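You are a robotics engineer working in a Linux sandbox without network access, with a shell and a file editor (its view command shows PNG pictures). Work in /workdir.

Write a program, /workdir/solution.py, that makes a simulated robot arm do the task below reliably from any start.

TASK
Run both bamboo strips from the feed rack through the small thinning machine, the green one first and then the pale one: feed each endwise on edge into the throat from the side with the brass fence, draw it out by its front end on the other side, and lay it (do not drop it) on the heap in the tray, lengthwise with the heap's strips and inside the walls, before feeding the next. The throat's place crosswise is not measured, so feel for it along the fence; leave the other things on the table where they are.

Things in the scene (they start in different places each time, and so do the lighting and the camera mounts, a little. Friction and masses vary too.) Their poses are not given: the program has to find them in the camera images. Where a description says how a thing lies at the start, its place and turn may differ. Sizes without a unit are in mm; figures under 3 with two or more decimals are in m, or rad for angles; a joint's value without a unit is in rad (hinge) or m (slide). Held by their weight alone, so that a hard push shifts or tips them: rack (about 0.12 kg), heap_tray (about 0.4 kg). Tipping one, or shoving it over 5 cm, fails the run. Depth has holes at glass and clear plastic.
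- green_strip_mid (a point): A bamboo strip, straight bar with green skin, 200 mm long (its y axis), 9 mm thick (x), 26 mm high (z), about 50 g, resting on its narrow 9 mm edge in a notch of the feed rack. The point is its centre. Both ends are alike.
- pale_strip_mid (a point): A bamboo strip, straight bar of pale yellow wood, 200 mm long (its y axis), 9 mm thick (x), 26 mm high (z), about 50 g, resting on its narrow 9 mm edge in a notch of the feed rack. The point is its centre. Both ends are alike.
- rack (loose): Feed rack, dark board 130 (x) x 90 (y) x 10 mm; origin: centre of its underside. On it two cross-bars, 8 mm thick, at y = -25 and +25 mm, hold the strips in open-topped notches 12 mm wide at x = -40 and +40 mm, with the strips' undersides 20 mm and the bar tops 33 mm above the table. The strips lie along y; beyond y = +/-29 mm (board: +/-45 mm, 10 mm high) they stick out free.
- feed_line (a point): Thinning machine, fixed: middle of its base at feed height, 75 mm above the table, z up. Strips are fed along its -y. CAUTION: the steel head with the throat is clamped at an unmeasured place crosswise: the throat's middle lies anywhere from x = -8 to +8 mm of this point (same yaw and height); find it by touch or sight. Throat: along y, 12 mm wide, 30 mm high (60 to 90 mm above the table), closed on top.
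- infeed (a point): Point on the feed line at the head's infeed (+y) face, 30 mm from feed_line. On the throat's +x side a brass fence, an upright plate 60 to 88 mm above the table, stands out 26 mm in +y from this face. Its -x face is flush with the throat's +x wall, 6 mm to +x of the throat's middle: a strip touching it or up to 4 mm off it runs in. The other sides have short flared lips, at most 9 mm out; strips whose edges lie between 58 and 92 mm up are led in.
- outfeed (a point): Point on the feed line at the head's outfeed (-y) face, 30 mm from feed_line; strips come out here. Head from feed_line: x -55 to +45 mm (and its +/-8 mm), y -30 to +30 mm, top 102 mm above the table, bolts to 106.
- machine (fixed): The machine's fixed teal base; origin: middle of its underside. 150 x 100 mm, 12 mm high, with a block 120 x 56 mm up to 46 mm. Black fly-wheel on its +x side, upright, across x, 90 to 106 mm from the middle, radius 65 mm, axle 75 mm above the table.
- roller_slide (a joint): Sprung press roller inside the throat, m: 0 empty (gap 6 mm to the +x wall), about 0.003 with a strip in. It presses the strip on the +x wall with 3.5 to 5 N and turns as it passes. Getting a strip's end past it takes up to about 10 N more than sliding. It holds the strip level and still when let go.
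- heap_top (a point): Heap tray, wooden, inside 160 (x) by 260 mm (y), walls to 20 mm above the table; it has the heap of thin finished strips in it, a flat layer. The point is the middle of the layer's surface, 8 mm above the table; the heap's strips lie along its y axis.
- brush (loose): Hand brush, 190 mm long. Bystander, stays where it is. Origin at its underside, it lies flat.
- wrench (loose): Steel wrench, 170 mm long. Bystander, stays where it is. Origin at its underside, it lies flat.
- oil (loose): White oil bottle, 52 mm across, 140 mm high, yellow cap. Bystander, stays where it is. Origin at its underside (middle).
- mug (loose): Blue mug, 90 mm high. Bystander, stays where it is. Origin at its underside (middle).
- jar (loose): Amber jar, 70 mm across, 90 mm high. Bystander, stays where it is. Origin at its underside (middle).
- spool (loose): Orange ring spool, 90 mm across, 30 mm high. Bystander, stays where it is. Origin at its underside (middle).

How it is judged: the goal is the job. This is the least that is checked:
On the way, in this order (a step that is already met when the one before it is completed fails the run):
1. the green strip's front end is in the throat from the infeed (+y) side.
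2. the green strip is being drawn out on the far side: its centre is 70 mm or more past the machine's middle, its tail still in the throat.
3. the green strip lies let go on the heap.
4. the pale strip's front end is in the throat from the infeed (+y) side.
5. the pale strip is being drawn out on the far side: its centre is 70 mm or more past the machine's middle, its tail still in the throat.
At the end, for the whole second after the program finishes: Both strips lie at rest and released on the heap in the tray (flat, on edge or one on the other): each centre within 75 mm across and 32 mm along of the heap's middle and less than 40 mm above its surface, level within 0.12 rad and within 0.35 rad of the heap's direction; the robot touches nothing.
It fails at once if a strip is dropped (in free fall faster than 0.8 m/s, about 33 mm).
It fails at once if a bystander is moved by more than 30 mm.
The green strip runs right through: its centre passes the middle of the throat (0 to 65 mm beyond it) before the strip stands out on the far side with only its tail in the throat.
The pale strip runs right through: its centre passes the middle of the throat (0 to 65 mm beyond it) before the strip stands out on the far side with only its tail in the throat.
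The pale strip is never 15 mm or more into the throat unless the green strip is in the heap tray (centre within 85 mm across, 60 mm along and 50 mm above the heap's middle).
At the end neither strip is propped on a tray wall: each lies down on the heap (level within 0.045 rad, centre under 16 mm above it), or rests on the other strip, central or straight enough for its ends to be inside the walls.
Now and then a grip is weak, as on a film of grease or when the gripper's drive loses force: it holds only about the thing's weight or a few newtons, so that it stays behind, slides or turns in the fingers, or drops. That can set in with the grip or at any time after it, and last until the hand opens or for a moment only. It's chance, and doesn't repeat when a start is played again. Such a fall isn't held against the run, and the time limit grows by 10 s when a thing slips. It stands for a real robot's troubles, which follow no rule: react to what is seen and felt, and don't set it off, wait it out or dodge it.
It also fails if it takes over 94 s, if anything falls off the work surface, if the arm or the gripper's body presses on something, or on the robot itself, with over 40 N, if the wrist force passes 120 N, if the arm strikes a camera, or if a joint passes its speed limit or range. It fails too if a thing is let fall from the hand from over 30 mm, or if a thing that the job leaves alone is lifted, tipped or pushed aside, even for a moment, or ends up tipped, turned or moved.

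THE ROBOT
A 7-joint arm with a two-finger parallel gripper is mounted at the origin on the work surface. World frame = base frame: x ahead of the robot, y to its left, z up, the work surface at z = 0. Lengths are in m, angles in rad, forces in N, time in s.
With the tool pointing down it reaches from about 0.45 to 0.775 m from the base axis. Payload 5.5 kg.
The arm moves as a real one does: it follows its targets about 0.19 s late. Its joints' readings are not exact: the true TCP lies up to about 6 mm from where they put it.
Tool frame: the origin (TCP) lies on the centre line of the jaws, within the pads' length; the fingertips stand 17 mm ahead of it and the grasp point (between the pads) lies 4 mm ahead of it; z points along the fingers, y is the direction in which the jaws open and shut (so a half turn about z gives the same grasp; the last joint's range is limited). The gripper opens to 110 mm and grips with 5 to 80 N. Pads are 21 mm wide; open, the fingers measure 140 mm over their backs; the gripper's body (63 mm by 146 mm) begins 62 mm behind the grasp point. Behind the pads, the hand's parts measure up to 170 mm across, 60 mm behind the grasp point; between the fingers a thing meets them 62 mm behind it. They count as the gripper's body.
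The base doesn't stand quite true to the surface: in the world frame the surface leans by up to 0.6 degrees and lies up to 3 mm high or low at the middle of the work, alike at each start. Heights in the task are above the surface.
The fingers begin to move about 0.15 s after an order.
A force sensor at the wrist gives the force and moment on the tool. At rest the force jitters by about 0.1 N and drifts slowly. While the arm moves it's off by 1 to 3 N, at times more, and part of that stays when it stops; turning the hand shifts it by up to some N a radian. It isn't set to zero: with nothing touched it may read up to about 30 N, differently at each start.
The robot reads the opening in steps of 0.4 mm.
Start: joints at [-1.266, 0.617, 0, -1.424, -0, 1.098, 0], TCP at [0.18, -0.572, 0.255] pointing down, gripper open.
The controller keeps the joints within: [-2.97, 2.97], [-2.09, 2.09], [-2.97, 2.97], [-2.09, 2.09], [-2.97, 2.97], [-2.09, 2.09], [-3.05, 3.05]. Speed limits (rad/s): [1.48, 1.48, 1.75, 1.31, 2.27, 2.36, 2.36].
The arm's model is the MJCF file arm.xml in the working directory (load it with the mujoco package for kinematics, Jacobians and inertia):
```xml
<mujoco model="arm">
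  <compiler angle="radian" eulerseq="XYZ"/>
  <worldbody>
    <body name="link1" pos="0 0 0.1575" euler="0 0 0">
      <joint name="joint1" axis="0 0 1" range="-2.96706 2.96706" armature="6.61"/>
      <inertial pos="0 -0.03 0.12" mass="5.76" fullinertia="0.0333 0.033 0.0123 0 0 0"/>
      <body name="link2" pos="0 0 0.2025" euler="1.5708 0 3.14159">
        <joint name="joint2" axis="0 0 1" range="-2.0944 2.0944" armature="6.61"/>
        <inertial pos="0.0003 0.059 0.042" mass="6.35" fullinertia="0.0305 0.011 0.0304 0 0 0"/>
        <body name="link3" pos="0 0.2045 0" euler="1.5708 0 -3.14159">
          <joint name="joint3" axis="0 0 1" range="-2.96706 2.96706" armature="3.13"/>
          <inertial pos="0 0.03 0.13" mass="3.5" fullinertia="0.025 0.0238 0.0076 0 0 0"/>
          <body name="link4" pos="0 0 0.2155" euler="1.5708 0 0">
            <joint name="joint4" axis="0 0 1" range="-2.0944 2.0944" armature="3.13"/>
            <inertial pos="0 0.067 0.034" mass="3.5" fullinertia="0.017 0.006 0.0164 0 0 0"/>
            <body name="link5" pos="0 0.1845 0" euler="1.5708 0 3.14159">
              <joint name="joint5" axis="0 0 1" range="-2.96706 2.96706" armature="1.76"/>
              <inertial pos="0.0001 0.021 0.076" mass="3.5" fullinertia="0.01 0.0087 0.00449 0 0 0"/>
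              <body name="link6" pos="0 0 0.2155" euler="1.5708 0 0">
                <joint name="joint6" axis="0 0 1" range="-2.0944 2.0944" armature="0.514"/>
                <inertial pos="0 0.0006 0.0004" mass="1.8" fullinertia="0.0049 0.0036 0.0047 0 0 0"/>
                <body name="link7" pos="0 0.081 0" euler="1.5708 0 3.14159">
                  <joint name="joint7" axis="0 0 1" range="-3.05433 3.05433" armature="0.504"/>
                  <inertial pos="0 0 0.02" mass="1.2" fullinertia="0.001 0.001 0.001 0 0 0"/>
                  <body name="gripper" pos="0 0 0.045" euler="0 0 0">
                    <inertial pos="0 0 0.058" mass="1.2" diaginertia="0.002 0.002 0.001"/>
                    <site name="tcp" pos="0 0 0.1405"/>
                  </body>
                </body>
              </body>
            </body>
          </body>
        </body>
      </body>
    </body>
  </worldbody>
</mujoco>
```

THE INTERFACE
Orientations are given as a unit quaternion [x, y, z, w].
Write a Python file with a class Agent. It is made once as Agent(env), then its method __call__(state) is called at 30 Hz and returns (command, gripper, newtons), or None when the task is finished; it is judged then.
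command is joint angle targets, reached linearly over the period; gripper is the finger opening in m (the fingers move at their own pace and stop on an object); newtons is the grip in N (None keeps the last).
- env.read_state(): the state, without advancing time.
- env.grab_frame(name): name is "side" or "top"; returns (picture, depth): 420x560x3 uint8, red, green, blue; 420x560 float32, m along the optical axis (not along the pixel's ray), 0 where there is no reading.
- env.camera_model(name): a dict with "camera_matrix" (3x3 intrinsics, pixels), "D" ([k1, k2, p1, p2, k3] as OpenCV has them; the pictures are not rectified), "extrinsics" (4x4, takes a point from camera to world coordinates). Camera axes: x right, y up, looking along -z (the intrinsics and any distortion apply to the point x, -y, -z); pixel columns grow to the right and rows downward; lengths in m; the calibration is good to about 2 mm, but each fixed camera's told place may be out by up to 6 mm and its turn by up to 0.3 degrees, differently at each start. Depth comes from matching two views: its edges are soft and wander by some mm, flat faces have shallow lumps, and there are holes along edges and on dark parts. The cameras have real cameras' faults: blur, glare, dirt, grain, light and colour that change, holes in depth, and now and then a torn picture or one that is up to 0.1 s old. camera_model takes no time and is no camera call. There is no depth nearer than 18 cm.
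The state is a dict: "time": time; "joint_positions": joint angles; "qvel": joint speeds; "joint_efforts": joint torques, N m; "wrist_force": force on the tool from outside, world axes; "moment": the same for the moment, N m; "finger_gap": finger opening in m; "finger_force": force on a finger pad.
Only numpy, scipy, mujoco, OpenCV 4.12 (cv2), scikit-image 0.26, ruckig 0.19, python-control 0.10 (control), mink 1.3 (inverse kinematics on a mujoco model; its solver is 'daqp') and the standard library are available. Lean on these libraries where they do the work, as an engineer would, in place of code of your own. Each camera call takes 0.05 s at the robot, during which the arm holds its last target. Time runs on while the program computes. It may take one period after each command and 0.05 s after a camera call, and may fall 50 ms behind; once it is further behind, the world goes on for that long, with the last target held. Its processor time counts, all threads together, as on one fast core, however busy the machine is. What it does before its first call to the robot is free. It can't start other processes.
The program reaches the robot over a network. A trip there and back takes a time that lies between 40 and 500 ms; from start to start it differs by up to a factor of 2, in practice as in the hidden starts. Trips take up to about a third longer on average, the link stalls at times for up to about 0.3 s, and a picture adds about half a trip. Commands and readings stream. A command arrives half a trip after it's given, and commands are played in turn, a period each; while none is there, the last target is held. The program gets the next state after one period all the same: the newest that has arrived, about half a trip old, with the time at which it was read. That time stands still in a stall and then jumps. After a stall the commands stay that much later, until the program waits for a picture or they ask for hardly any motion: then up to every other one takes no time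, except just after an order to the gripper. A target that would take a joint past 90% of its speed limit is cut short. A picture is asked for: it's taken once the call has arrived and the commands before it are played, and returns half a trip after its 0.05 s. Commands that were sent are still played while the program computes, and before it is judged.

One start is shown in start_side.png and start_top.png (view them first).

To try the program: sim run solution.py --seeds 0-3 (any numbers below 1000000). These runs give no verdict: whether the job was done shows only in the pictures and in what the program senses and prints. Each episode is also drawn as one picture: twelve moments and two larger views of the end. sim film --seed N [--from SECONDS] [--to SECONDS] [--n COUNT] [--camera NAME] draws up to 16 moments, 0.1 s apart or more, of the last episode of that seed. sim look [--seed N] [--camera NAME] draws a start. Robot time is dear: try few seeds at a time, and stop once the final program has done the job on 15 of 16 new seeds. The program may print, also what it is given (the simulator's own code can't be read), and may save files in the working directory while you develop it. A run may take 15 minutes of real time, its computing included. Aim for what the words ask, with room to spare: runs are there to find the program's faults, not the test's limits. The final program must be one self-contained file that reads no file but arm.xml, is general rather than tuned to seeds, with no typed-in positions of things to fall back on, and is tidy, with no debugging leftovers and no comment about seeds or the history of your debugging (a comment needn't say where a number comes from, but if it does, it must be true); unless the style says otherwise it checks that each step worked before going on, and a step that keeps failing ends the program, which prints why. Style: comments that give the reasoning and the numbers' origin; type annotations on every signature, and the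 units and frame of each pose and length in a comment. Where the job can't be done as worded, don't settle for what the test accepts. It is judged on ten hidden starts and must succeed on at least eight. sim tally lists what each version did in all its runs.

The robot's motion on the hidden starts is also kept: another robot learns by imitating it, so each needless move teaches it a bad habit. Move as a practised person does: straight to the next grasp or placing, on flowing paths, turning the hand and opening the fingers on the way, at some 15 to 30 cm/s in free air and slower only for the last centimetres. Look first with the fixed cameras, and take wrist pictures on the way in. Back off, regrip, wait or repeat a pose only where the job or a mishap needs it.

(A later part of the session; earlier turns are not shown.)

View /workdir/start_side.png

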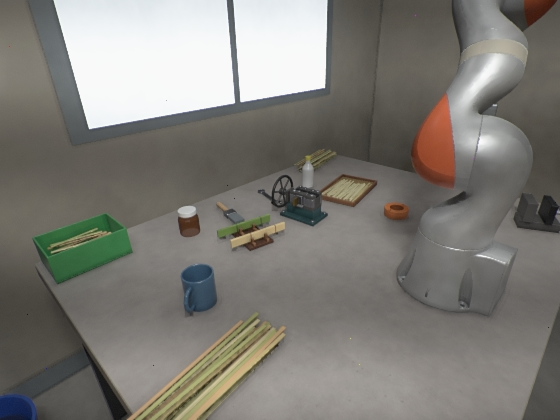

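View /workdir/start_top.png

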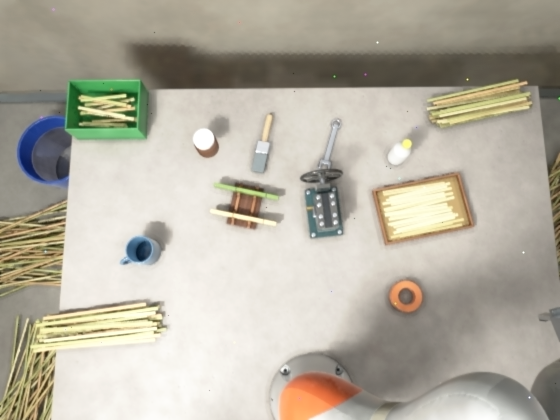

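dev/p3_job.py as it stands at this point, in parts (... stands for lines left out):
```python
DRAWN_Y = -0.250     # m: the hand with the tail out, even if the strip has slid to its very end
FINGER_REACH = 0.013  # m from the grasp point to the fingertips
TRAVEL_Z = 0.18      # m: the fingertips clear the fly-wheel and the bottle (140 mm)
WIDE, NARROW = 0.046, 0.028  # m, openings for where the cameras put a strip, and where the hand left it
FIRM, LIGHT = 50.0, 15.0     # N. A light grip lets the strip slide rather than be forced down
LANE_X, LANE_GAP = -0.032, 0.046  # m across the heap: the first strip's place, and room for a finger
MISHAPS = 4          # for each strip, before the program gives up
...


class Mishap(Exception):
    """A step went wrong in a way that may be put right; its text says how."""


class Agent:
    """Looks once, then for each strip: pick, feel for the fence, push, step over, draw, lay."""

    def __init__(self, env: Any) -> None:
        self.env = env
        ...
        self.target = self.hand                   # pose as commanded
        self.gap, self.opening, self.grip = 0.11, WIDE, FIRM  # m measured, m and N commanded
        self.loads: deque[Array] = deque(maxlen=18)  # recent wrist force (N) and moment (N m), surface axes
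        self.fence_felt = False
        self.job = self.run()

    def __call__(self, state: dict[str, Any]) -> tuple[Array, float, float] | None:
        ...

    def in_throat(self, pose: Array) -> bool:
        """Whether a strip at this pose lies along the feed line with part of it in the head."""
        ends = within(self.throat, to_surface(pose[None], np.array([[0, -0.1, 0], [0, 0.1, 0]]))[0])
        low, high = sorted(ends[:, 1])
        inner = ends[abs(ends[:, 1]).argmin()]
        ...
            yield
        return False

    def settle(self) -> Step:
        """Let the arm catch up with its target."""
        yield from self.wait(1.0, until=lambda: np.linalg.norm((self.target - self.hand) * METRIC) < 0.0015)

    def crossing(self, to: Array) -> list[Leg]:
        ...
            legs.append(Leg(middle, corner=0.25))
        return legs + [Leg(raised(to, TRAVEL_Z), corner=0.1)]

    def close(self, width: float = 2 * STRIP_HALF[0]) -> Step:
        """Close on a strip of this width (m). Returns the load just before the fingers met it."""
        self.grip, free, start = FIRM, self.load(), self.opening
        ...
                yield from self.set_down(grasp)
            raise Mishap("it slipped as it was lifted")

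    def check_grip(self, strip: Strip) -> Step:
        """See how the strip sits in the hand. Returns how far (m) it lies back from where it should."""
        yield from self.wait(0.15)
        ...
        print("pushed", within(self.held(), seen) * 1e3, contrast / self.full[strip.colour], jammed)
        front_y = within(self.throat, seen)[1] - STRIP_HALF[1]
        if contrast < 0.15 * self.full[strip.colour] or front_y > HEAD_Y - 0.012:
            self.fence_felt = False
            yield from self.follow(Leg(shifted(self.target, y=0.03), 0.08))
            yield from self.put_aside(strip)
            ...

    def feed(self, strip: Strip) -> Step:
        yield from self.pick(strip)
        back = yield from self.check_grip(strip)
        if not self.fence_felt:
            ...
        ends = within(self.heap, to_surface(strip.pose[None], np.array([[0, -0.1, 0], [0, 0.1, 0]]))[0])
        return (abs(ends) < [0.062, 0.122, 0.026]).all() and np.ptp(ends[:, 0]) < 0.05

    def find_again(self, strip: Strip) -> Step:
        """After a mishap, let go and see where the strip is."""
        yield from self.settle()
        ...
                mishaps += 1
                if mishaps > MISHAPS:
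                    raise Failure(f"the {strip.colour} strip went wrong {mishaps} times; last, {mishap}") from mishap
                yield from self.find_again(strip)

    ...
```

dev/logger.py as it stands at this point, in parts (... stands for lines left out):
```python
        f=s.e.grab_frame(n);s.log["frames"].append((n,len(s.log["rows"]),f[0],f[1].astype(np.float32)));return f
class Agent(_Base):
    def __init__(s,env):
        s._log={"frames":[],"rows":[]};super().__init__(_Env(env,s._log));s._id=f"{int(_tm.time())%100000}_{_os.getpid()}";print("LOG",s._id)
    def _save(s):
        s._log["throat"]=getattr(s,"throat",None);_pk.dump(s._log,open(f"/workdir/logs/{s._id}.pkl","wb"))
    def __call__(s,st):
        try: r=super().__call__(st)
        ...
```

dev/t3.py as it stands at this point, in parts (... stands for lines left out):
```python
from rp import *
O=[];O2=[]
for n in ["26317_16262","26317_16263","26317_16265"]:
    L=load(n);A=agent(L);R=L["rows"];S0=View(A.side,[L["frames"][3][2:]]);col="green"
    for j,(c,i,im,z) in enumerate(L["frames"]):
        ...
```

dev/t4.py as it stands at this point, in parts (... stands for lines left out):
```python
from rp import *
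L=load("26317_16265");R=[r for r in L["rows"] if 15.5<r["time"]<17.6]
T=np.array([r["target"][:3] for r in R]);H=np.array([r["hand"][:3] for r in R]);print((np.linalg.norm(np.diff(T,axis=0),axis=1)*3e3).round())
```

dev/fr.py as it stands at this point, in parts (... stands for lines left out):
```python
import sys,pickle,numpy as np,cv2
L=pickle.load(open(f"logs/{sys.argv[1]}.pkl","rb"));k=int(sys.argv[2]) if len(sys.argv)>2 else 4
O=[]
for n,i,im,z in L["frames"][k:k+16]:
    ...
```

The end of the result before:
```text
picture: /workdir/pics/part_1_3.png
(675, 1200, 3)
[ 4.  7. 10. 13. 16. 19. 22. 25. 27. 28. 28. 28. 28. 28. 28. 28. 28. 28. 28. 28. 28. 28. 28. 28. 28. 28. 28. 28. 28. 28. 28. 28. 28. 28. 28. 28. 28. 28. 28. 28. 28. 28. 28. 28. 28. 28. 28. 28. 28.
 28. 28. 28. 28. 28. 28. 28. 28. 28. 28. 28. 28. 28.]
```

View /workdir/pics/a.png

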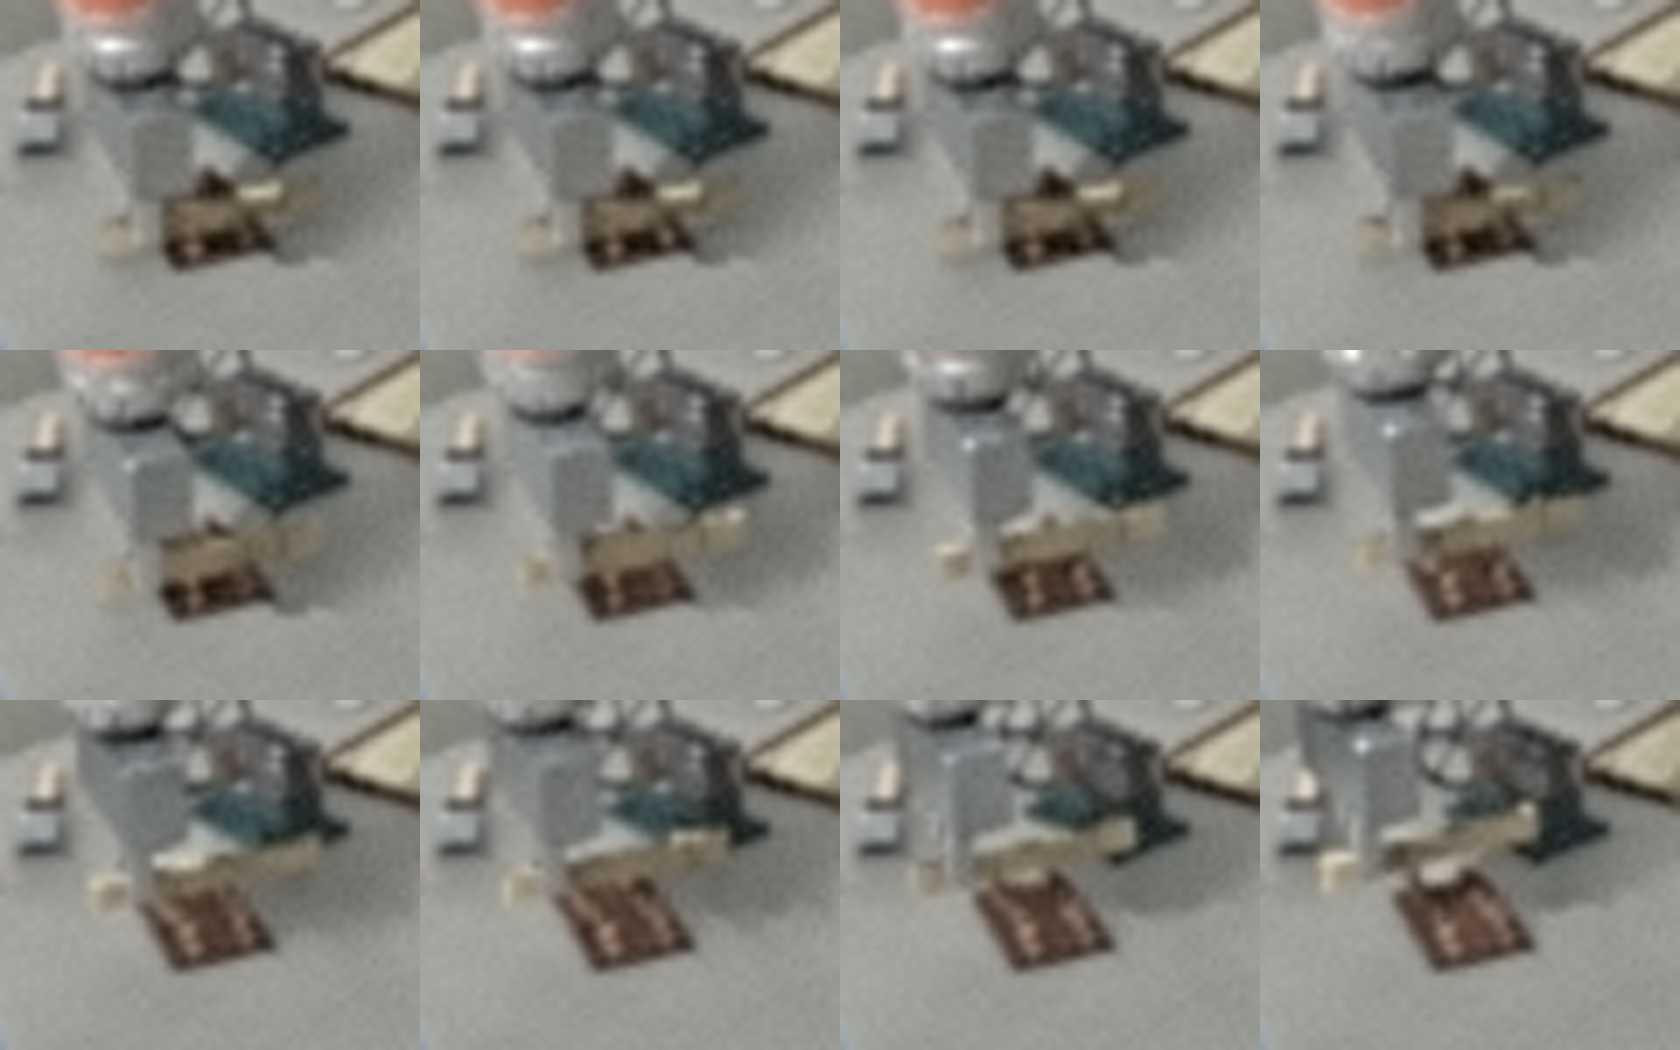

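```bash
cd /workdir; python - <<'E'
s=open("dev/p1_vision.py").read()
a=s.index("class View:")
s=s[:a]+'''@dataclass
class Evidence:
    """A camera's image that is high on the thing sought, and NaN where it cannot tell."""
    camera: Camera
    image: Array

    def contrast(self, poses: Array, edges: Array) -> Array:
        """The mean step into an outline from outside, at each of the poses (n, 5).

        edges (k, 2, 3) are the ends of the outline's edges, m in the thing's frame.
        """
        ends = self.camera.project(to_surface(poses, edges))
        start, along = ends[:, :, 0], ends[:, :, 1] - ends[:, :, 0]
        length = np.linalg.norm(along, axis=-1)
        inward = along[..., ::-1] * [1.0, -1.0] / length[..., None]
        inward *= np.sign((inward * (self.camera.project(poses[:, None, :3]) - start)).sum(-1))[..., None]
        pixels = start[:, :, None] + along[:, :, None] * np.linspace(0.1, 0.9, 6)[:, None]
        step = sample(self.image, pixels + inward[:, :, None]) - sample(self.image, pixels - inward[:, :, None])
        weight = np.sqrt(length)  # so that a strip's short ends have a say too
        return (np.nan_to_num(step).mean(-1) * weight).sum(1) / weight.sum(1)

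    def without(self, pose: Array, half: Array) -> Evidence:
        """The same with a box (half sizes, m) blanked out."""
        return Evidence(self.camera, np.where(self.camera.covered(pose, half), np.nan, self.image))


class View:
    """One look through a camera, as images that hardly depend on the lighting."""

    def __init__(self, camera: Camera, frames: Sequence[Frame]) -> None:
        self.camera = camera
        depths = np.array([depth for _, depth in frames])
        depth = depths.sum(0) / np.maximum((depths > 0).sum(0), 1)
        known = depth > 0
        height = depth * (camera.rays @ camera.turn[2]) + camera.place[2] - camera.floor
        height = np.where(known, height, 0.0).astype(np.float32)
        near = cv2.GaussianBlur(known.astype(np.float32), (0, 0), 1.2)
        filled = cv2.GaussianBlur(height, (0, 0), 1.2) / np.maximum(near, 1e-3)
        self.height = np.where(known, height, filled)  # m above the surface
        pictures = [picture for picture, _ in frames]
        picture = np.median(pictures, 0) if len(frames) > 1 else pictures[0]
        # The bare surface is grey: dividing by its colour undoes exposure and tint.
        bare = (known & (abs(height) < 0.005))[::4, ::4]
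        balanced = picture / np.maximum(np.median(picture[::4, ::4][bare], 0), 1.0)
        red, green, blue = cv2.split(balanced.astype(np.float32))
        self.grey = (red + green + blue) / 3
        self.yellow = green - blue  # high on both strips, nil on the surface, shadows and steel
        self.green = green - red    # high on the green strip and the teal base, low on wood

    def at(self, image: Array, points: Array) -> Array:
        """The image's values where the points (n, ..., 3; m) show."""
        return sample(image, self.camera.project(points))

    def plan(self, image: Array, z: float) -> Array:
        """The image on GRID, true to place for things at height z (m)."""
        return self.at(image, np.dstack([GRID, np.full(GRID.shape[:2], z)]))

    def evidence(self, colour: Array, rise: Array) -> Evidence:
        """Evidence of a strip from images of its colour and of its height (m).

        From above it is a ridge, which still shows when its colour is blown out; at a weight
        of 5 per m a racked strip's ridge counts about as much as its colour.
        """
        image = colour + 5 * np.clip(rise, -0.01, 0.09) if self.camera.name == "top" else colour
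        return Evidence(self.camera, np.where(self.height < ARM_Z, image, np.nan))

    def showing(self, colour: str) -> Evidence:
        """Evidence of a strip against the grey surface and the machine."""
        return self.evidence(self.yellow + self.green * (colour == "green"), self.height)

    def news(self, before: View, colour: str, was: Array) -> Evidence:
        """Evidence of a strip anywhere, even on the heap: the change since a look when it had pose `was`."""
        kept = ~self.camera.covered(was, STRIP_HALF + 0.008)
        yellower = np.maximum(self.yellow - before.yellow * kept, 0)  # shadows on the heap make it less
        greener = self.green - before.green * kept
        return self.evidence(yellower + (greener if colour == "green" else -greener),
                             self.height - before.height * kept)


'''+s[s.index("# ---------------------------------------------------------------- finding things"):]
s=s.replace('''self.matrix[:2, 2]

''','''self.matrix[:2, 2]

    def covered(self, pose: Array, half: Array) -> Array:
        """The mask of the pixels that a box (half sizes, m) at the pose takes up."""
        corners = np.mgrid[-1:2:2, -1:2:2, -1:2:2].reshape(3, -1).T * half
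        pixels = self.project(to_surface(pose[None], corners)[0]).round().astype(np.int32)
        return cv2.fillConvexPoly(np.zeros((420, 560), np.uint8), cv2.convexHull(pixels), 1) > 0

''',1)
s=s.replace('''        teal, _ = top.contrast(top.green, to_surface(poses, base), poses[:, :3])
''','').replace("+ teal.mean(1))","+ Evidence(top.camera, top.green).contrast(poses, base))")
a=s.index("@dataclass\nclass Strip")
s=s[:a]+'''@dataclass
class Strip:
    """What is known of one strip."""
    colour: str
    racked: Array          # its pose in the first look
    pose: Array            # where it was last seen or left
    flat: bool = False     # it has fallen on its face
    through: bool = False  # it has been pushed through the machine
    laid: bool = False     # it has been seen lying on the heap
    mishaps: int = 0

    @property
    def half(self) -> Array:
        """Half its size across, along and up, m."""
        return FLAT_HALF if self.flat else STRIP_HALF


def fit_strip(evidence: Sequence[Evidence], guess: Array, span: Sequence[float],
              half: Array = STRIP_HALF, rounds: int = 30) -> tuple[Array, float]:
    """The strip's pose within span (m and rad, along and about its own axes) of a guess, and its contrast."""
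    axes = np.flatnonzero(span)
    outlines = [silhouette(seen.camera, guess, half) for seen in evidence]

    def score(offsets: Array) -> Array:
        poses = nudged(guess, axes, offsets)
        return np.mean([seen.contrast(poses, edges) for seen, edges in zip(evidence, outlines)], 0)

    offsets, contrast = maximise(score, np.array(span)[axes], rounds)
    return nudged(guess, axes, offsets[None])[0], contrast


def greenness(view: View, pose: Array) -> float:
    """Higher along the green strip than along the pale one."""
    spine = np.c_[np.zeros(20), np.linspace(-0.09, 0.09, 20), np.full(20, 0.005)]
    return float(np.median(view.at(view.green, to_surface(pose[None], spine))))


def find_racked_strips(top: View, yaw: float) -> list[Strip]:
    """The green strip and the pale one in the rack, with their yaw nearest the given one."""
    def shape(x: Array, y: Array) -> tuple[Array, Array]:  # two ridges 80 mm apart
        off = abs(abs(x) - 0.04)
        return (off < 0.005) & (abs(y) < 0.1), (off > 0.012) & (off < 0.024) & (abs(y) < 0.1)

    evidence = top.plan(np.clip(top.height / 0.03, 0, 1) + np.clip(top.yellow / 0.3, 0, 1), 0.04)
    rack, margin = best_match(evidence * WORK_AREA, shape, 0.125, np.radians(np.arange(-90, 90, 3)))
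    if margin < 0.4:  # a clear view gives over 0.8
        raise Failure("the strips are not in view in the rack")
    rack[3] = nearest_yaw(rack[3], yaw)
    notches = sorted((shifted(rack, x=x, z=RACK_Z) for x in (-0.04, 0.04)), key=lambda p: -greenness(top, p))
    strips = []
    for colour, notch in zip(("green", "pale"), notches):
        pose, _ = fit_strip([top.showing(colour)], notch, [0.006, 0.025, 0, 0.07, 0])
        strips.append(Strip(colour, pose, pose))
    return strips


def align_side(side: View, strips: Sequence[Strip]) -> None:
    """Shift the side camera across its line of sight until it agrees with the top one on the strips."""
    across = side.camera.turn[:, :2].T
    seen = [(side.showing(s.colour), s.pose, silhouette(side.camera, s.pose, STRIP_HALF)) for s in strips]

    def score(offsets: Array) -> Array:
        shift = np.pad(offsets @ across, ((0, 0), (0, 2)))
        return sum(evidence.contrast(pose + shift, edges) for evidence, pose, edges in seen)

    side.camera.place = side.camera.place - maximise(score, [0.016, 0.012])[0] @ across


def find_stray(view: View, top: Evidence, side: Evidence, heap: Array) -> tuple[Array, bool]:
    """Search everywhere for a strip that left the hand: its pose, and whether it lies flat."""
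    def shape(x: Array, y: Array) -> tuple[Array, Array]:  # wide enough for either way up
        return (abs(x) < 0.007) & (abs(y) < 0.1), (abs(x) > 0.018) & (abs(x) < 0.03) & (abs(y) < 0.1)

    arm = cv2.dilate(np.uint8(view.height > ARM_Z), np.ones((9, 9))) > 0  # its blurred rim is no ridge
    image = np.where(arm, 0, np.clip(np.nan_to_num(top.image), 0, 0.25))
    layers = [view.plan(image * (abs(view.height - z) < 0.025), z) for z in (0.01, 0.045, 0.08)]
    rough, margin = best_match(np.max(layers, 0) * WORK_AREA, shape, 0.11, np.radians(np.arange(-90, 90, 4)))
    if margin < 0.03:  # the faintest case, the pale strip flat on the heap, gives about twice this
        raise Failure("a strip is lost: it is nowhere in view")
    floor = HEAP_Z if (abs(within(heap, rough)[:2]) < [0.08, 0.13]).all() else 0.0
    # Lying level on what is there is likeliest, so a leaning pose has to fit clearly better.
    fits = []
    for z, flat, leaning in ((floor + STRIP_HALF[2], False, False), (floor + FLAT_HALF[2], True, False),
                             (RACK_Z, False, False), (0.018, True, True), (0.028, False, True),
                             (0.048, False, True), (0.070, False, True)):
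        pose, contrast = fit_strip([top, side], raised(rough, z), [0.012, 0.04, 0.012 * leaning, 0.08, 0.22 * leaning],
                                   FLAT_HALF if flat else STRIP_HALF, 50 if leaning else 25)
        fits.append((contrast * (0.85 if leaning else 1.0), pose, flat))
    return max(fits, key=lambda fit: fit[0])[1:]


def level_grid(half_x: float, near_y: float, far_y: float) -> Array:
    """Points (n, 3) every 10 mm over a rectangle at z = 0, m."""
    x, y = np.mgrid[-half_x:half_x + 0.001:0.01, near_y:far_y + 0.001:0.01]
    return np.c_[x.ravel(), y.ravel(), np.zeros(x.size)]


def hand_has_room(scene: View, hands: Array) -> Array:
    """For each hand pose (n, 5): is it in reach, with its body clear of the things in the first look?"""
    body = to_surface(hands, level_grid(0.1, -0.05, 0.05))  # 170 by 63 mm, and a margin
    underside = hands[:, 2:3] + 0.052                       # 62 mm above the grasp point, less a margin
    room = abs(np.linalg.norm(hands[:, :2], axis=1) - 0.61) < 0.19
    for z in (0.09, 0.13):  # the tops of jar, mug and head; of bottle and fly-wheel
        body[..., 2] = z
        room &= (scene.at(scene.height, body) < np.maximum(underside, z - 0.03)).all(1)
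    return room


def free_place(scene: View, hand: Array, along: float) -> Array:
    """A hand pose (z = 0.02) near the given one that stands a held strip on the bare surface.

    The strip's centre is `along` (m) ahead of the hand, and its front end may be trailing.
    """
    shade = scene.grey * 100 / cv2.medianBlur(np.uint8(np.clip(scene.grey * 100, 1, 255)), 31)
    taken = np.float32((cv2.GaussianBlur(scene.height, (0, 0), 1.5) > 0.008)
                       | (cv2.GaussianBlur(shade, (0, 0), 1) > 1.25))  # the wrench is too thin for the depth
    start = np.r_[hand[:2], 0.02, hand[3], 0.0]
    offsets = np.mgrid[-0.2:0.201:0.02, -0.04:0.161:0.02, -0.4:0.41:0.4].reshape(3, -1).T
    hands = nudged(start, [0, 1, 3], offsets)
    bar, fingers = level_grid(0.02, -along - 0.11, -along + 0.11), level_grid(0.05, -0.02, 0.02)
    under = scene.at(taken, to_surface(hands, np.vstack([bar, fingers]) - [0, 0, 0.01])).sum(1)
    trailed = sum(scene.at(taken, to_surface(start + share * (hands - start), bar[bar[:, 1] < -along])).mean(1)
                  for share in (0.25, 0.5, 0.75))
    cost = under + trailed + np.linalg.norm(offsets * [1, 1, 0.1], axis=1) + 1000 * ~hand_has_room(scene, hands)
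    if cost.min() > 5:  # a few points may be lumps in the depth
        raise Failure("there is no free place to put down a strip that has slipped")
    return hands[cost.argmin()]
'''
open("dev/p1_vision.py","w").write(s)

s=open("dev/p3_job.py").read()
a=s.index("    def close(self")
s=s[:a]+'''    def take(self, strip: Strip, grasp: Array, legs: Sequence[Leg], width: float) -> Step:
        """Go by the legs to above a grasp, down astride the strip, and close.

        Returns the load just before the fingers met it.
        """
        self.opening, self.grip = width, FIRM
        if strip.mishaps:  # it may lie by something that the fingertips would meet
            yield from self.follow(*legs, Leg(shifted(grasp, z=min(0.025, max(within(grasp, self.target)[2], 0))), 0.15))
            if (yield from self.follow(Leg(grasp, 0.018), until=lambda: self.pressed_up(5.0))):
                self.target = shifted(self.hand, z=0.001)
        else:
            yield from self.follow(*legs, Leg(shifted(grasp, z=0.02), corner=0.01), Leg(grasp, 0.1))
        free, thickness = self.load(), 2 * strip.half[0]
        for _ in range(round(2.0 / PERIOD)):
            # Slowly where a finger may meet the strip first, so as not to knock the light rack.
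            near = thickness < self.opening < thickness + 0.016 and width >= WIDE
            self.opening = max(self.opening - (0.06 if near else 0.2) * PERIOD, 0.0)
            yield
            if self.gap > width - 0.012:
                free = self.load(4)
            if self.gap < thickness + 0.0015 and self.opening == 0.0:
                break
        yield from self.wait(2 * PERIOD)
        if abs(self.gap - thickness) > 0.003:
            raise Mishap(f"the fingers closed to {self.gap * 1000:.0f} mm, not on it")
        return free

    def release(self, width: float) -> Step:
        """Order the opening (m), and wait until the fingers are off the strip."""
        enough = min(self.gap + 0.004, width - 0.002)
        self.opening = width
        if not (yield from self.wait(2.0, until=lambda: self.gap > enough)):
            raise Failure("the fingers do not open")

    def set_down(self, hand: Array) -> Step:
        """From just above, lower the held strip until it rests, near the given pose of the hand."""
        self.grip = LIGHT
        touched = yield from self.follow(
            Leg(shifted(hand, z=0.003), 0.04, corner=0.002), Leg(shifted(hand, z=-0.008), 0.006),
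            until=lambda: self.pressed_up(3.0) or self.empty())
        if touched:
            self.target = raised(self.target, self.hand[2])  # takes back what the arm still had to go

    # ---- the steps

    def survey(self) -> None:
        """Find everything before the arm comes into view."""
        top = [self.env.grab_frame("top") for _ in range(3)]  # their median is rid of a torn one
        side = self.env.grab_frame("side")
        self.top.level(np.median([depth for _, depth in top], 0))
        self.side.level(side[1])
        self.scene, self.side_scene = View(self.top, top), View(self.side, [side])
        self.throat = find_throat(self.scene)              # pose of the throat's middle
        self.heap = find_heap(self.scene, self.throat[3])  # pose of the middle of the heap's surface
        self.strips = find_racked_strips(self.scene, self.throat[3])
        align_side(self.side_scene, self.strips)
        # The contrast of each strip in full view from the side, to judge later fits by.
        self.full = {s.colour: fit_strip([self.side_scene.showing(s.colour)], s.pose, [0, 0.003, 0.002, 0, 0], rounds=3)[1]
                     for s in self.strips}

    def glance(self, strip: Strip, guess: Array, span: Sequence[float]) -> tuple[Array, float]:
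        """The strip's pose from the side, where the arm does not hide it, and the share of it that shows."""
        fence = shifted(self.throat, x=0.0085, y=(HEAD_Y + FENCE_TIP_Y) / 2)  # brass is as yellow as a strip
        seen = self.look(self.side).showing(strip.colour).without(fence, np.array([0.004, 0.016, 0.018]))
        pose, contrast = fit_strip([seen], guess, span, rounds=35)
        return pose, contrast / self.full[strip.colour]

    def feeding(self, front_y: float, x: float = NEAR_FENCE) -> Array:
        """The hand's pose with the strip level and its front end at (x, front_y), m in the throat's frame."""
        return shifted(self.throat, x, front_y + STRIP_HALF[1] + GRIP_ALONG, GRIP_ABOVE) + self.trim

    def held(self) -> Array:
        """The pose that the strip being fed is meant to have."""
        return shifted(self.target - self.trim, y=-GRIP_ALONG, z=-GRIP_ABOVE)

    def front_y(self, pose: Array) -> float:
        """Where along the feed line (m, throat's frame) a strip at this pose has its front end."""
        return within(self.throat, shifted(pose, y=-STRIP_HALF[1]))[1]

    def pick(self, strip: Strip) -> Step:
        """Take the strip by its tail and bring its front end beside the fence."""
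        if strip.flat:
            raise Failure(f"the {strip.colour} strip has fallen on its face and cannot be fed on edge")
        grasp = shifted(strip.pose, y=GRIP_ALONG, z=GRIP_ABOVE)
        if strip.mishaps and not hand_has_room(self.scene, grasp[None])[0]:
            raise Failure(f"there is no room for the hand at the {strip.colour} strip's tail")
        free = yield from self.take(strip, grasp, self.crossing(grasp), WIDE)
        # Its weight, 50 g at 65 mm, shows as 0.03 N m once it hangs free. That is read during
        # the upright lift, before a strip that still lay in its notch could drag the rack along.
        moments: list[float] = []

        def slipping() -> bool:
            if self.hand[2] - grasp[2] > 0.003 and len(moments) < 4:
                moments.append((self.load() - free)[1, 0])
                if len(moments) == 4: print("lift", np.array(moments) * 1e3)
            return self.empty() or len(moments) == 4 and np.mean(moments) < 0.013

        self.trim = np.zeros(5)
        lifted = np.r_[grasp[:2], max(FEED_Z + GRIP_ABOVE, grasp[2] + 0.03), grasp[3], 0.0]
        x, y, _ = within(self.throat, shifted(lifted, y=-GRIP_ALONG - STRIP_HALF[1]))
        stand_off = -0.001 if self.fence_felt else -0.013  # m; cameras and arm may disagree by 12 mm
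        # The front end comes in from beyond the fly-wheel (y = 65 mm), unless it is on the free side.
        way_y = np.clip(y, FEEL_Y + 0.016, 0.085) if x < -0.02 else 0.085
        legs = [Leg(lifted, 0.09, corner=0.008)]
        if x >= -0.02 and y < way_y:
            legs.append(Leg(lifted + np.r_[turn_of(self.throat)[:, 1] * (way_y - y), 0, 0], corner=0.01))
        legs += [Leg(self.feeding(way_y, stand_off), 0.22, corner=0.02), Leg(self.feeding(FEEL_Y, stand_off), 0.1)]
        if (yield from self.follow(*legs, until=slipping)):
            if not self.empty():
                yield from self.follow(Leg(shifted(grasp, z=0.012), 0.1), until=self.empty)
                yield from self.set_down(grasp)
            raise Mishap("it slipped as it was lifted", at_hand=True)

    def put_aside(self, strip: Strip, why: str) -> Step:
        """Stand a badly held strip on the bare surface, to be taken afresh, and report the mishap."""
        if not self.empty():
            hand = free_place(self.scene, self.target, GRIP_ALONG)
            strip.pose = shifted(hand, y=-GRIP_ALONG, z=-GRIP_ABOVE)
            hand[4] = self.trim[4]
            if not (yield from self.follow(Leg(shifted(self.target, y=0.015), 0.1, corner=0.008),
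                                           Leg(raised(hand, self.target[2]), 0.15, corner=0.01),
                                           Leg(shifted(hand, z=0.015), 0.1), until=self.empty)):
                yield from self.set_down(hand)
        raise Mishap(why, at_hand=True)

    def feel_fence(self, strip: Strip) -> Step:
        """Move the front end sideways until it touches the fence, which fixes the throat for the arm."""
        yield from self.settle(0.005)
        zero = self.load(3)

        def push_back() -> float:  # N on the front end, from the moment, which is far steadier than the force
            return (zero - self.load())[1, 2] / (GRIP_ALONG + STRIP_HALF[1])

        touched = yield from self.follow(Leg(self.feeding(FEEL_Y, 0.02), 0.014),
                                         until=lambda: push_back() > 0.5 or self.empty())
        if not touched or self.empty():
            yield from self.put_aside(strip, "it did not meet the fence")
        give = push_back() / 1700  # m; as measured, the front end gives about 1 mm to 1.7 N
        error = turn_of(self.throat)[:, 0] * (within(self.throat, self.hand)[0] - give - FENCE_PLAY)
        print("fence", error * 1e3)
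        # Arm and cameras disagree by this much, so all that the cameras have placed moves with it.
        shift = np.r_[error, 0.0, 0.0]
        self.throat, self.heap = self.throat + shift, self.heap + shift
        for other in self.strips:
            other.pose, other.racked = other.pose + shift, other.racked + shift
        for camera in (self.top, self.side):
            camera.place = camera.place + error
        self.fence_felt = True
        self.target = self.feeding(FEEL_Y)

    def aim(self, strip: Strip) -> Step:
        """See how the strip sits in the fingers, and bring its front end to the throat's height."""
        for _ in range(3):
            yield from self.settle(0.003)
            seen, share = self.glance(strip, self.held(), [0, 0.02, 0.014, 0, 0.16])
            _, back, high = within(shifted(self.held(), y=-STRIP_HALF[1]), shifted(seen, y=-STRIP_HALF[1]))
            print("aim", within(self.held(), seen) * 1e3, "pitch %.1f high %.1f share %.2f" % (np.degrees(seen[4]), high * 1e3, share))
            if self.empty() or share < 0.25 or abs(back) > 0.013 or abs(high) > 0.026:
                break
            if abs(high) < 0.005:  # the look is hardly surer than the arm, so they share the say
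                self.trim[2] -= 0.6 * high
                return
            # It has turned about the pads, or slid down them: the hand makes up for that.
            self.trim += pose_of(0, 0, seen[4] * -GRIP_ALONG - within(self.held(), seen)[2], 0, -seen[4])
            yield from self.follow(Leg(self.feeding(FEEL_Y, -0.001), 0.08), until=self.empty)
        yield from self.put_aside(strip, "it turned or slid in the fingers")

    def push(self, strip: Strip) -> Step:
        """Push the strip through until its front end stands out, and let go."""
        zero, start = self.load(4), self.front_y(self.held())
        legs = [Leg(self.feeding(start - 0.006), 0.03, corner=0.003)]
        if start > 0:
            legs.append(Leg(self.feeding(-0.008), 0.04, corner=0.005))  # slowly up to and past the roller
        if (yield from self.follow(*legs, Leg(self.feeding(PUSHED_Y), 0.1), yielding=True,
                                   until=lambda: (self.load() - zero)[0, 1] > 20.0 or self.empty())):
            self.target = shifted(self.hand, y=0.002)  # sliding and the roller together take under 15 N
            print("jam", self.front_y(self.held()) * 1e3)
        yield from self.settle(0.01)
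        # Only its tail shows. It can only have stayed behind, by as much as the whole push.
        seen, share = self.glance(strip, shifted(self.held(), y=0.055), [0, 0.07, 0.004, 0, 0])
        print("pushed", within(self.held(), seen) * 1e3, share)
        if self.empty():
            raise Mishap("it left the fingers on the way in")
        if share < 0.12 or self.front_y(seen) > HEAD_Y - 0.012:
            self.fence_felt = False
            yield from self.follow(Leg(shifted(self.target, y=0.02), 0.08))
            yield from self.put_aside(strip, "it did not run into the throat")
        strip.pose = shifted(self.throat, y=self.front_y(seen) + STRIP_HALF[1])
        yield from self.release(MEDIUM)
        if not self.stands_out(strip):
            raise Mishap("it stayed behind as the hand pushed", at_hand=True)

    def stands_out(self, strip: Strip) -> bool:
        """Whether enough of a strip in the throat is out on the far side for a whole pad."""
        return self.front_y(strip.pose) < PUSHED_Y + 0.015

    def feed(self, strip: Strip) -> Step:
        yield from self.pick(strip)
        if not self.fence_felt:
            yield from self.feel_fence(strip)
        yield from self.aim(strip)
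        yield from self.push(strip)

    def feed_on(self, strip: Strip) -> Step:
        """Take the tail of a strip that is part way in, where it may droop, and push it the rest."""
        grasp = shifted(strip.pose, y=GRIP_ALONG, z=GRIP_ABOVE)
        grasp = shifted(np.r_[grasp[:3], self.throat[3], grasp[4]], x=-within(self.throat, grasp)[0])
        x, y, z = within(grasp, self.target)
        astride = abs(x) < 0.005 and y > -0.15 and z < 0.04  # the open fingers can just run back along it
        yield from self.take(strip, grasp, [] if astride else self.crossing(grasp), WIDE)
        self.trim = np.zeros(5)
        yield from self.follow(Leg(self.feeding(self.front_y(strip.pose)), 0.05), yielding=True)
        yield from self.push(strip)

    def draw(self, strip: Strip) -> Step:
        """Step over the head, take the front end, draw the strip out and lay it on the heap."""
        strip.through = True
        centre_y = within(self.throat, strip.pose)[1]
        grasp_y = min(centre_y - GRIP_ALONG, -HEAD_Y - 0.028)  # half a pad and the cameras' error off the head
        grasp = shifted(self.throat, y=grasp_y, z=GRIP_ABOVE)
        if self.target[2] < HEAD_TOP_Z:  # it has just pushed: a low hop is enough
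            over = HEAD_TOP_Z + FINGER_REACH + 0.022
            legs = [Leg(raised(self.target, over), corner=0.03), Leg(raised(grasp, over), corner=0.025)]
        else:
            legs = self.crossing(grasp)
        yield from self.take(strip, grasp, legs, MEDIUM)
        yield from self.lay(strip, np.array([0, grasp_y - centre_y, GRIP_ABOVE]),
                            Leg(shifted(self.throat, y=DRAWN_Y, z=GRIP_ABOVE), 0.14, corner=0.008))

    def fetch(self, strip: Strip) -> Step:
        """Take a strip that has been through, wherever it fell, and lay it on the heap."""
        above = FINGER_REACH - 0.002 if strip.flat else GRIP_ABOVE  # fingertips 2 or 6 mm below its centre
        grips = np.array([[0, along, above] for along in (0, -0.03, 0.03, -0.06, 0.06)])  # its middle if may be
        grasps = np.array([shifted(strip.pose, *grip) for grip in grips])
        room = hand_has_room(self.scene, grasps)
        if not room.any():
            raise Failure(f"there is no room for the hand at the {strip.colour} strip")
        grip, grasp = grips[room.argmax()], grasps[room.argmax()]
        yield from self.take(strip, grasp, self.crossing(grasp), 2 * strip.half[0] + 0.026)
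        yield from self.lay(strip, grip + [0, 0, self.target[2] - grasp[2]],
                            Leg(raised(self.target, self.target[2] + 0.04), 0.1, corner=0.01))

    def lay(self, strip: Strip, grip: Array, out: Leg) -> Step:
        """Take the strip, held at `grip` (m, its own frame), by the leg `out` and on to the heap."""
        others = [within(self.heap, other.pose)[0] for other in self.strips if other.laid]
        lane = others[0] - np.copysign(LANE_GAP + 0.009 * strip.flat, others[0]) if others else LANE_X
        place = shifted(self.heap, x=lane, z=strip.half[2])
        place[3] = nearest_yaw(place[3], self.target[3])
        hand = shifted(place, *grip)
        legs = [out, Leg(shifted(hand, z=0.035), 0.22, corner=0.02),  # 23 mm clear of the walls
                Leg(shifted(hand, z=0.012), 0.12)]
        if not (yield from self.follow(*legs, until=self.empty, yielding=self.in_throat(strip.pose))):
            yield from self.set_down(hand)
        if self.empty():
            raise Mishap("it left the fingers on its way to the heap")
        yield from self.release(2 * strip.half[0] + 0.018)
        top = self.look(self.top)
        strip.pose, contrast = fit_strip([top.news(self.scene, strip.colour, strip.racked)], place,
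                                         [0.012, 0.045, 0, 0.06, 0], strip.half)
        print("laid", within(place, strip.pose) * 1e3, contrast)
        if contrast < 0.008 or not self.on_heap(strip):
            raise Mishap("it was not seen to lie inside the walls")
        strip.laid = True
        self.look_at_rack(top)

    def look_at_rack(self, top: View) -> None:
        """Place afresh the strip that is still to be fed: taking the other may have nudged the rack."""
        for strip in self.strips:
            if not strip.through:
                strip.pose, _ = fit_strip([top.showing(strip.colour)], strip.pose, [0.025, 0.02, 0, 0.3, 0], rounds=45)
                print("rack", within(strip.racked, strip.pose) * 1e3, np.degrees(strip.pose - strip.racked)[3:4])

    def on_heap(self, strip: Strip) -> bool:
        """Whether the strip lies low and lengthwise, with its ends 8 mm or more inside the walls."""
        ends = within(self.heap, ends_of(strip.pose))
        return (abs(ends) < [0.072 - strip.half[0], 0.122, 0.028]).all() and np.ptp(ends[:, 0]) < 0.05

    def find_again(self, strip: Strip, at_hand: bool) -> Step:
        """After a mishap, let go and see where the strip is; at_hand if it was left between the fingers."""
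        yield from self.settle(0.003)
        at_hand = at_hand and not self.empty()
        yield from self.release(max(self.opening, self.gap + 0.02))
        if at_hand:
            yield from self.wait(0.3)
            guess = shifted(strip.pose, x=within(strip.pose, self.target)[0])
            lodged = self.in_throat(guess)  # then it may droop; else it stands level on what is there
            seen, share = self.glance(strip, guess, [0, 0.012, 0.02, 0, 0.2] if lodged else [0.008, 0.04, 0, 0, 0])
            print("at hand", within(guess, seen) * 1e3, np.degrees(seen[4]), share)
            if share > (0.2 if lodged else 0.35):
                strip.pose = shifted(seen, x=within(seen, self.target)[0])
                return
        # The arm hides its own side of the machine from the top camera, so it goes to the other.
        yield from self.follow(*self.crossing(shifted(self.throat, y=0.22 if strip.through else -0.22)))
        yield from self.settle(0.02)
        view = self.look(self.top)
        top = view.news(self.scene, strip.colour, strip.racked)
        side = self.look(self.side).news(self.side_scene, strip.colour, strip.racked)
        for other in self.strips:
            if other is not strip:
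                top, side = (seen.without(other.pose, other.half + 0.008) for seen in (top, side))
        pose, strip.flat = find_stray(view, top, side, self.heap)
        if np.cos(pose[3] - self.throat[3]) < 0:  # seen end for end
            pose[3:] = nearest_yaw(pose[3], self.throat[3]), -pose[4]
        print("stray", within(self.throat, pose) * 1e3, np.degrees(pose[3:]), strip.flat)
        strip.pose = pose
        strip.laid = strip.through and self.on_heap(strip)

    def run_through(self, strip: Strip) -> Step:
        """Do whichever step the strip's place calls for, until it lies on the heap."""
        while not strip.laid:
            try:
                if self.in_throat(strip.pose):
                    yield from self.draw(strip) if self.stands_out(strip) else self.feed_on(strip)
                else:
                    yield from self.fetch(strip) if strip.through else self.feed(strip)
            except Mishap as mishap:
                print(f"The {strip.colour} strip: {mishap}.")
                strip.mishaps += 1
                if strip.mishaps > MISHAPS:
                    raise Failure(f"the {strip.colour} strip went wrong {strip.mishaps} times") from mishap
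                yield from self.find_again(strip, mishap.at_hand)

    def run(self) -> Step:
        self.survey()
        for strip in self.strips:
            yield from self.run_through(strip)
        yield from self.follow(Leg(raised(self.target, max(self.target[2], 0.1))))
        yield from self.settle(0.003)
        print("Both strips lie on the heap.")
'''
s=s.replace('''    def settle(self) -> Step:
        """Let the arm catch up with its target."""
        yield from self.wait(1.0, until=lambda: np.linalg.norm((self.target - self.hand) * METRIC) < 0.0015)''','''    def settle(self, tolerance: float) -> Step:
        """Let the arm come within the tolerance (m) of its target."""
        yield
        yield from self.wait(1.0, until=lambda: np.linalg.norm((self.target - self.hand) * METRIC) < tolerance)''')
s=s.replace('''its text says how."""
''','''its text says how."""

    def __init__(self, how: str, at_hand: bool = False) -> None:
        super().__init__(how)
        self.at_hand = at_hand  # the strip is supported and should still be between the fingers
''')
s=s.replace("WIDE, NARROW = 0.046, 0.028  # m, openings for where the cameras put a strip, and where the hand left it","WIDE, MEDIUM = 0.046, 0.034  # m, openings for where the cameras put a strip, and where the hand left it\nNEAR_FENCE = 0.0007  # m off the throat's middle: the roller will press the strip that way")
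s=s.replace("50.0, 15.0 ","50.0, 10.0 ")
s=s.replace("        self.fence_felt = False\n        self.job","        self.trim = np.zeros(5)  # added to the feeding poses, for how the strip sits in the fingers\n        self.fence_felt = False\n        self.job")
s=s.replace("to_surface(pose[None], np.array([[0, -0.1, 0], [0, 0.1, 0]]))[0]","ends_of(pose)")
open("dev/p3_job.py","w").write(s)
s=open("dev/p1_vision.py").read()
s=s.replace('''def nearest_yaw''','''def ends_of(strip: Array) -> Array:
    """The middles (2, 3) of the front end and the tail of a strip at this pose, m."""
    return to_surface(strip[None], np.outer([-1, 1], [0, STRIP_HALF[1], 0]))[0]


def nearest_yaw''')
open("dev/p1_vision.py","w").write(s)
E
cat > dev/logger.py <<'E'

import pickle as _pk, os as _os, time as _tm, traceback as _tb
_Base=Agent
class _Env:
    def __init__(s,env,put): s.e=env;s.put=put;s.n=0
    def read_state(s): return s.e.read_state()
    def camera_model(s,n): m=s.e.camera_model(n);s.put(n+"_m",m);return m
    def grab_frame(s,n):
        f=s.e.grab_frame(n);s.put("frames",(n,s.n,f[0],f[1]));return f
class Agent(_Base):
    def __init__(s,env):
        s._id=f"{int(_tm.time())%100000}_{_os.getpid()}";print("LOG",s._id);s._f=open(f"/workdir/logs/{s._id}.pkl","wb");_pk.dump({},s._f)
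        s._e=_Env(env,s._put);super().__init__(s._e);s._th=None;s._ff=0;s._weak=0
    def _put(s,k,v): _pk.dump((k,v),s._f);s._f.flush()
    def __call__(s,st):
        s._t=st["time"]
        try: r=super().__call__(st)
        except Exception: print(_tb.format_exc());r=None
        g=s.job;n=[]
        while g is not None and hasattr(g,"gi_code"): n.append(g.gi_code.co_name);g=g.gi_yieldfrom
        s._ph="/".join(n[2:])
        if s._ff>9 and st["finger_force"]<8 and s.opening==0: print("  [force dip %.1f N at %.1f in %s]"%(st["finger_force"],st["time"],s._ph))
        s._ff=st["finger_force"]
        s._put("rows",dict(st,target=s.target.copy(),hand=s.hand.copy(),opening=s.opening,phase=s._ph,trim=s.trim.copy()));s._e.n+=1
        if getattr(s,"throat",None) is not s._th: s._th=s.throat;s._put("throat",s._th)
        return r
E
sed -i 's|^L=pickle.load(open(f"logs/{sys.argv\[1\]}.pkl","rb"));|from rp import load\nL=load(sys.argv[1]);|' dev/plot.py dev/fr.py
sh dev/b.sh
cat > dev/t5.py <<'E'
from rp import *
import time
for n in ["26317_16262","26317_16263","26317_16265"]:
    L=load(n);A=agent(L);R=L["rows"];st=A.strips[0]
    for s in A.strips:s.pose=s.pose+A.shift;s.racked=s.racked+A.shift
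    for j,(c,i,im,z) in enumerate(L["frames"]):
        if j<4 or i<1:continue
        r=R[i-1];A.target=r["target"];A.look=lambda cam:View(cam,[(im,z)]);t=time.time()
        if c=="side" and "check_grip" in r["phase"]:
            p,k=A.glance(st,A.held(),[0,.02,.014,0,.16]);print(st.colour,"aim",within(A.held(),p)*1e3,np.degrees(p[4]).round(1),k.round(2),round(time.time()-t,2))
        if c=="side" and "push" in r["phase"]:
            p,k=A.glance(st,shifted(A.held(),y=.055),[0,.07,.004,0,0]);print(st.colour,"push",within(A.held(),p)*1e3,k.round(2))
        if c=="top" and "lay" in r["phase"]:
            e=shifted(r["target"],y=.065*("draw" in r["phase"]),z=-.007);p,k=fit_strip([A.look(A.top).news(A.scene,st.colour,st.racked)],e,[.012,.045,0,.06,0]);print(st.colour,"lay",within(e,p)*1e3,k.round(3));st.pose=p;st=A.strips[1]
        if c=="top" and "find_again" in r["phase"]:
            V=A.look(A.top);top=V.news(A.scene,st.colour,st.racked);side=View(A.side,[L["frames"][j+1][2:]]).news(A.side_scene,st.colour,st.racked)
            o=A.strips[st.colour=="green"];top,side=(x.without(o.pose,o.half+.008) for x in(top,side))
            p,f=find_stray(V,top,side,A.heap);print(st.colour,"stray",within(A.heap,p)*1e3,p[2]*1e3,np.degrees(p[3:]-A.heap[3:]),f,round(time.time()-t,2))
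    t=time.time();print("free",within(A.throat,free_place(A.scene,A.feeding(.047),.065))*1e3,time.time()-t)
E
python dev/t5.py
```

```text
green aim [ 0.   1.3 -0.1] 2.8 0.34 0.03
green push [0.  0.8 2.6] 0.25
green lay [-3.6 -1.1  0. ] 0.095
pale aim [-0.   5.4 -0.2] 2.7 0.46 0.03
pale push [0.  1.1 2.3] 0.31
pale lay [-3.4  1.7  0. ] 0.059
pale stray [ 7.1 -2.9 13. ] 20.999999999999996 [0.5 0. ] False 0.45
pale stray [ 2.6  1.5 13. ] 20.999999999999996 [0.1 0. ] False 0.44
pale stray [ 3.3 -0.6 13. ] 20.999999999999996 [0.2 0. ] False 0.44
pale stray [ 3.  -4.1 13. ] 20.999999999999996 [0.3 0. ] False 0.44
pale lay [-5.3  5.5  0. ] 0.04
free [-39.3 272.  -55. ] 0.03098440170288086
green aim [ 0.   2.1 -2.9] 1.2 0.52 0.03
green push [-0.   2.3 -1. ] 0.34
green lay [-3.2  4.8  0. ] 0.11
pale aim [-0.   1.6 -3.5] 0.6 0.64 0.03
pale push [-0.   1.8 -0.3] 0.32
pale lay [-4.   1.4  0. ] 0.058
pale stray [ 8.3 -1.4 13. ] 20.999999999999996 [0.1 0. ] False 0.46
free [ 60.7 312.  -55. ] 0.03221011161804199
green aim [ -0.    6.6 -11.5] 9.2 0.56 0.03
green stray [-26.9 490.1   5. ] 13.0 [-13.5   0. ] False 0.45
green aim [-0.  -1.6 -4.7] 0.8 0.43 0.03
green stray [-27.9 487.3   5. ] 13.0 [-13.2   0. ] False 0.44
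green aim [ 0.   5.1 -1.8] 0.9 0.42 0.02
green push [ 0.   2.9 -1.1] 0.28
green lay [-4.3 -6.5  0. ] 0.1
pale aim [ 0.   4.8 -1. ] 2.0 0.44 0.03
pale push [-0.   3.4  0.4] 0.35
pale lay [-3.7  3.6  0. ] 0.059
pale stray [  4.1 -10.4  13. ] 20.999999999999996 [-2.4  0. ] False 0.44
pale stray [ 5.1 -7.3 13. ] 20.999999999999996 [-0.4  0. ] False 0.45
pale stray [ 4.2 -4.3  4.5] 12.5 [-1.1  0. ] True 0.44
free [-59.3 252.  -55. ] 0.02689075469970703
```

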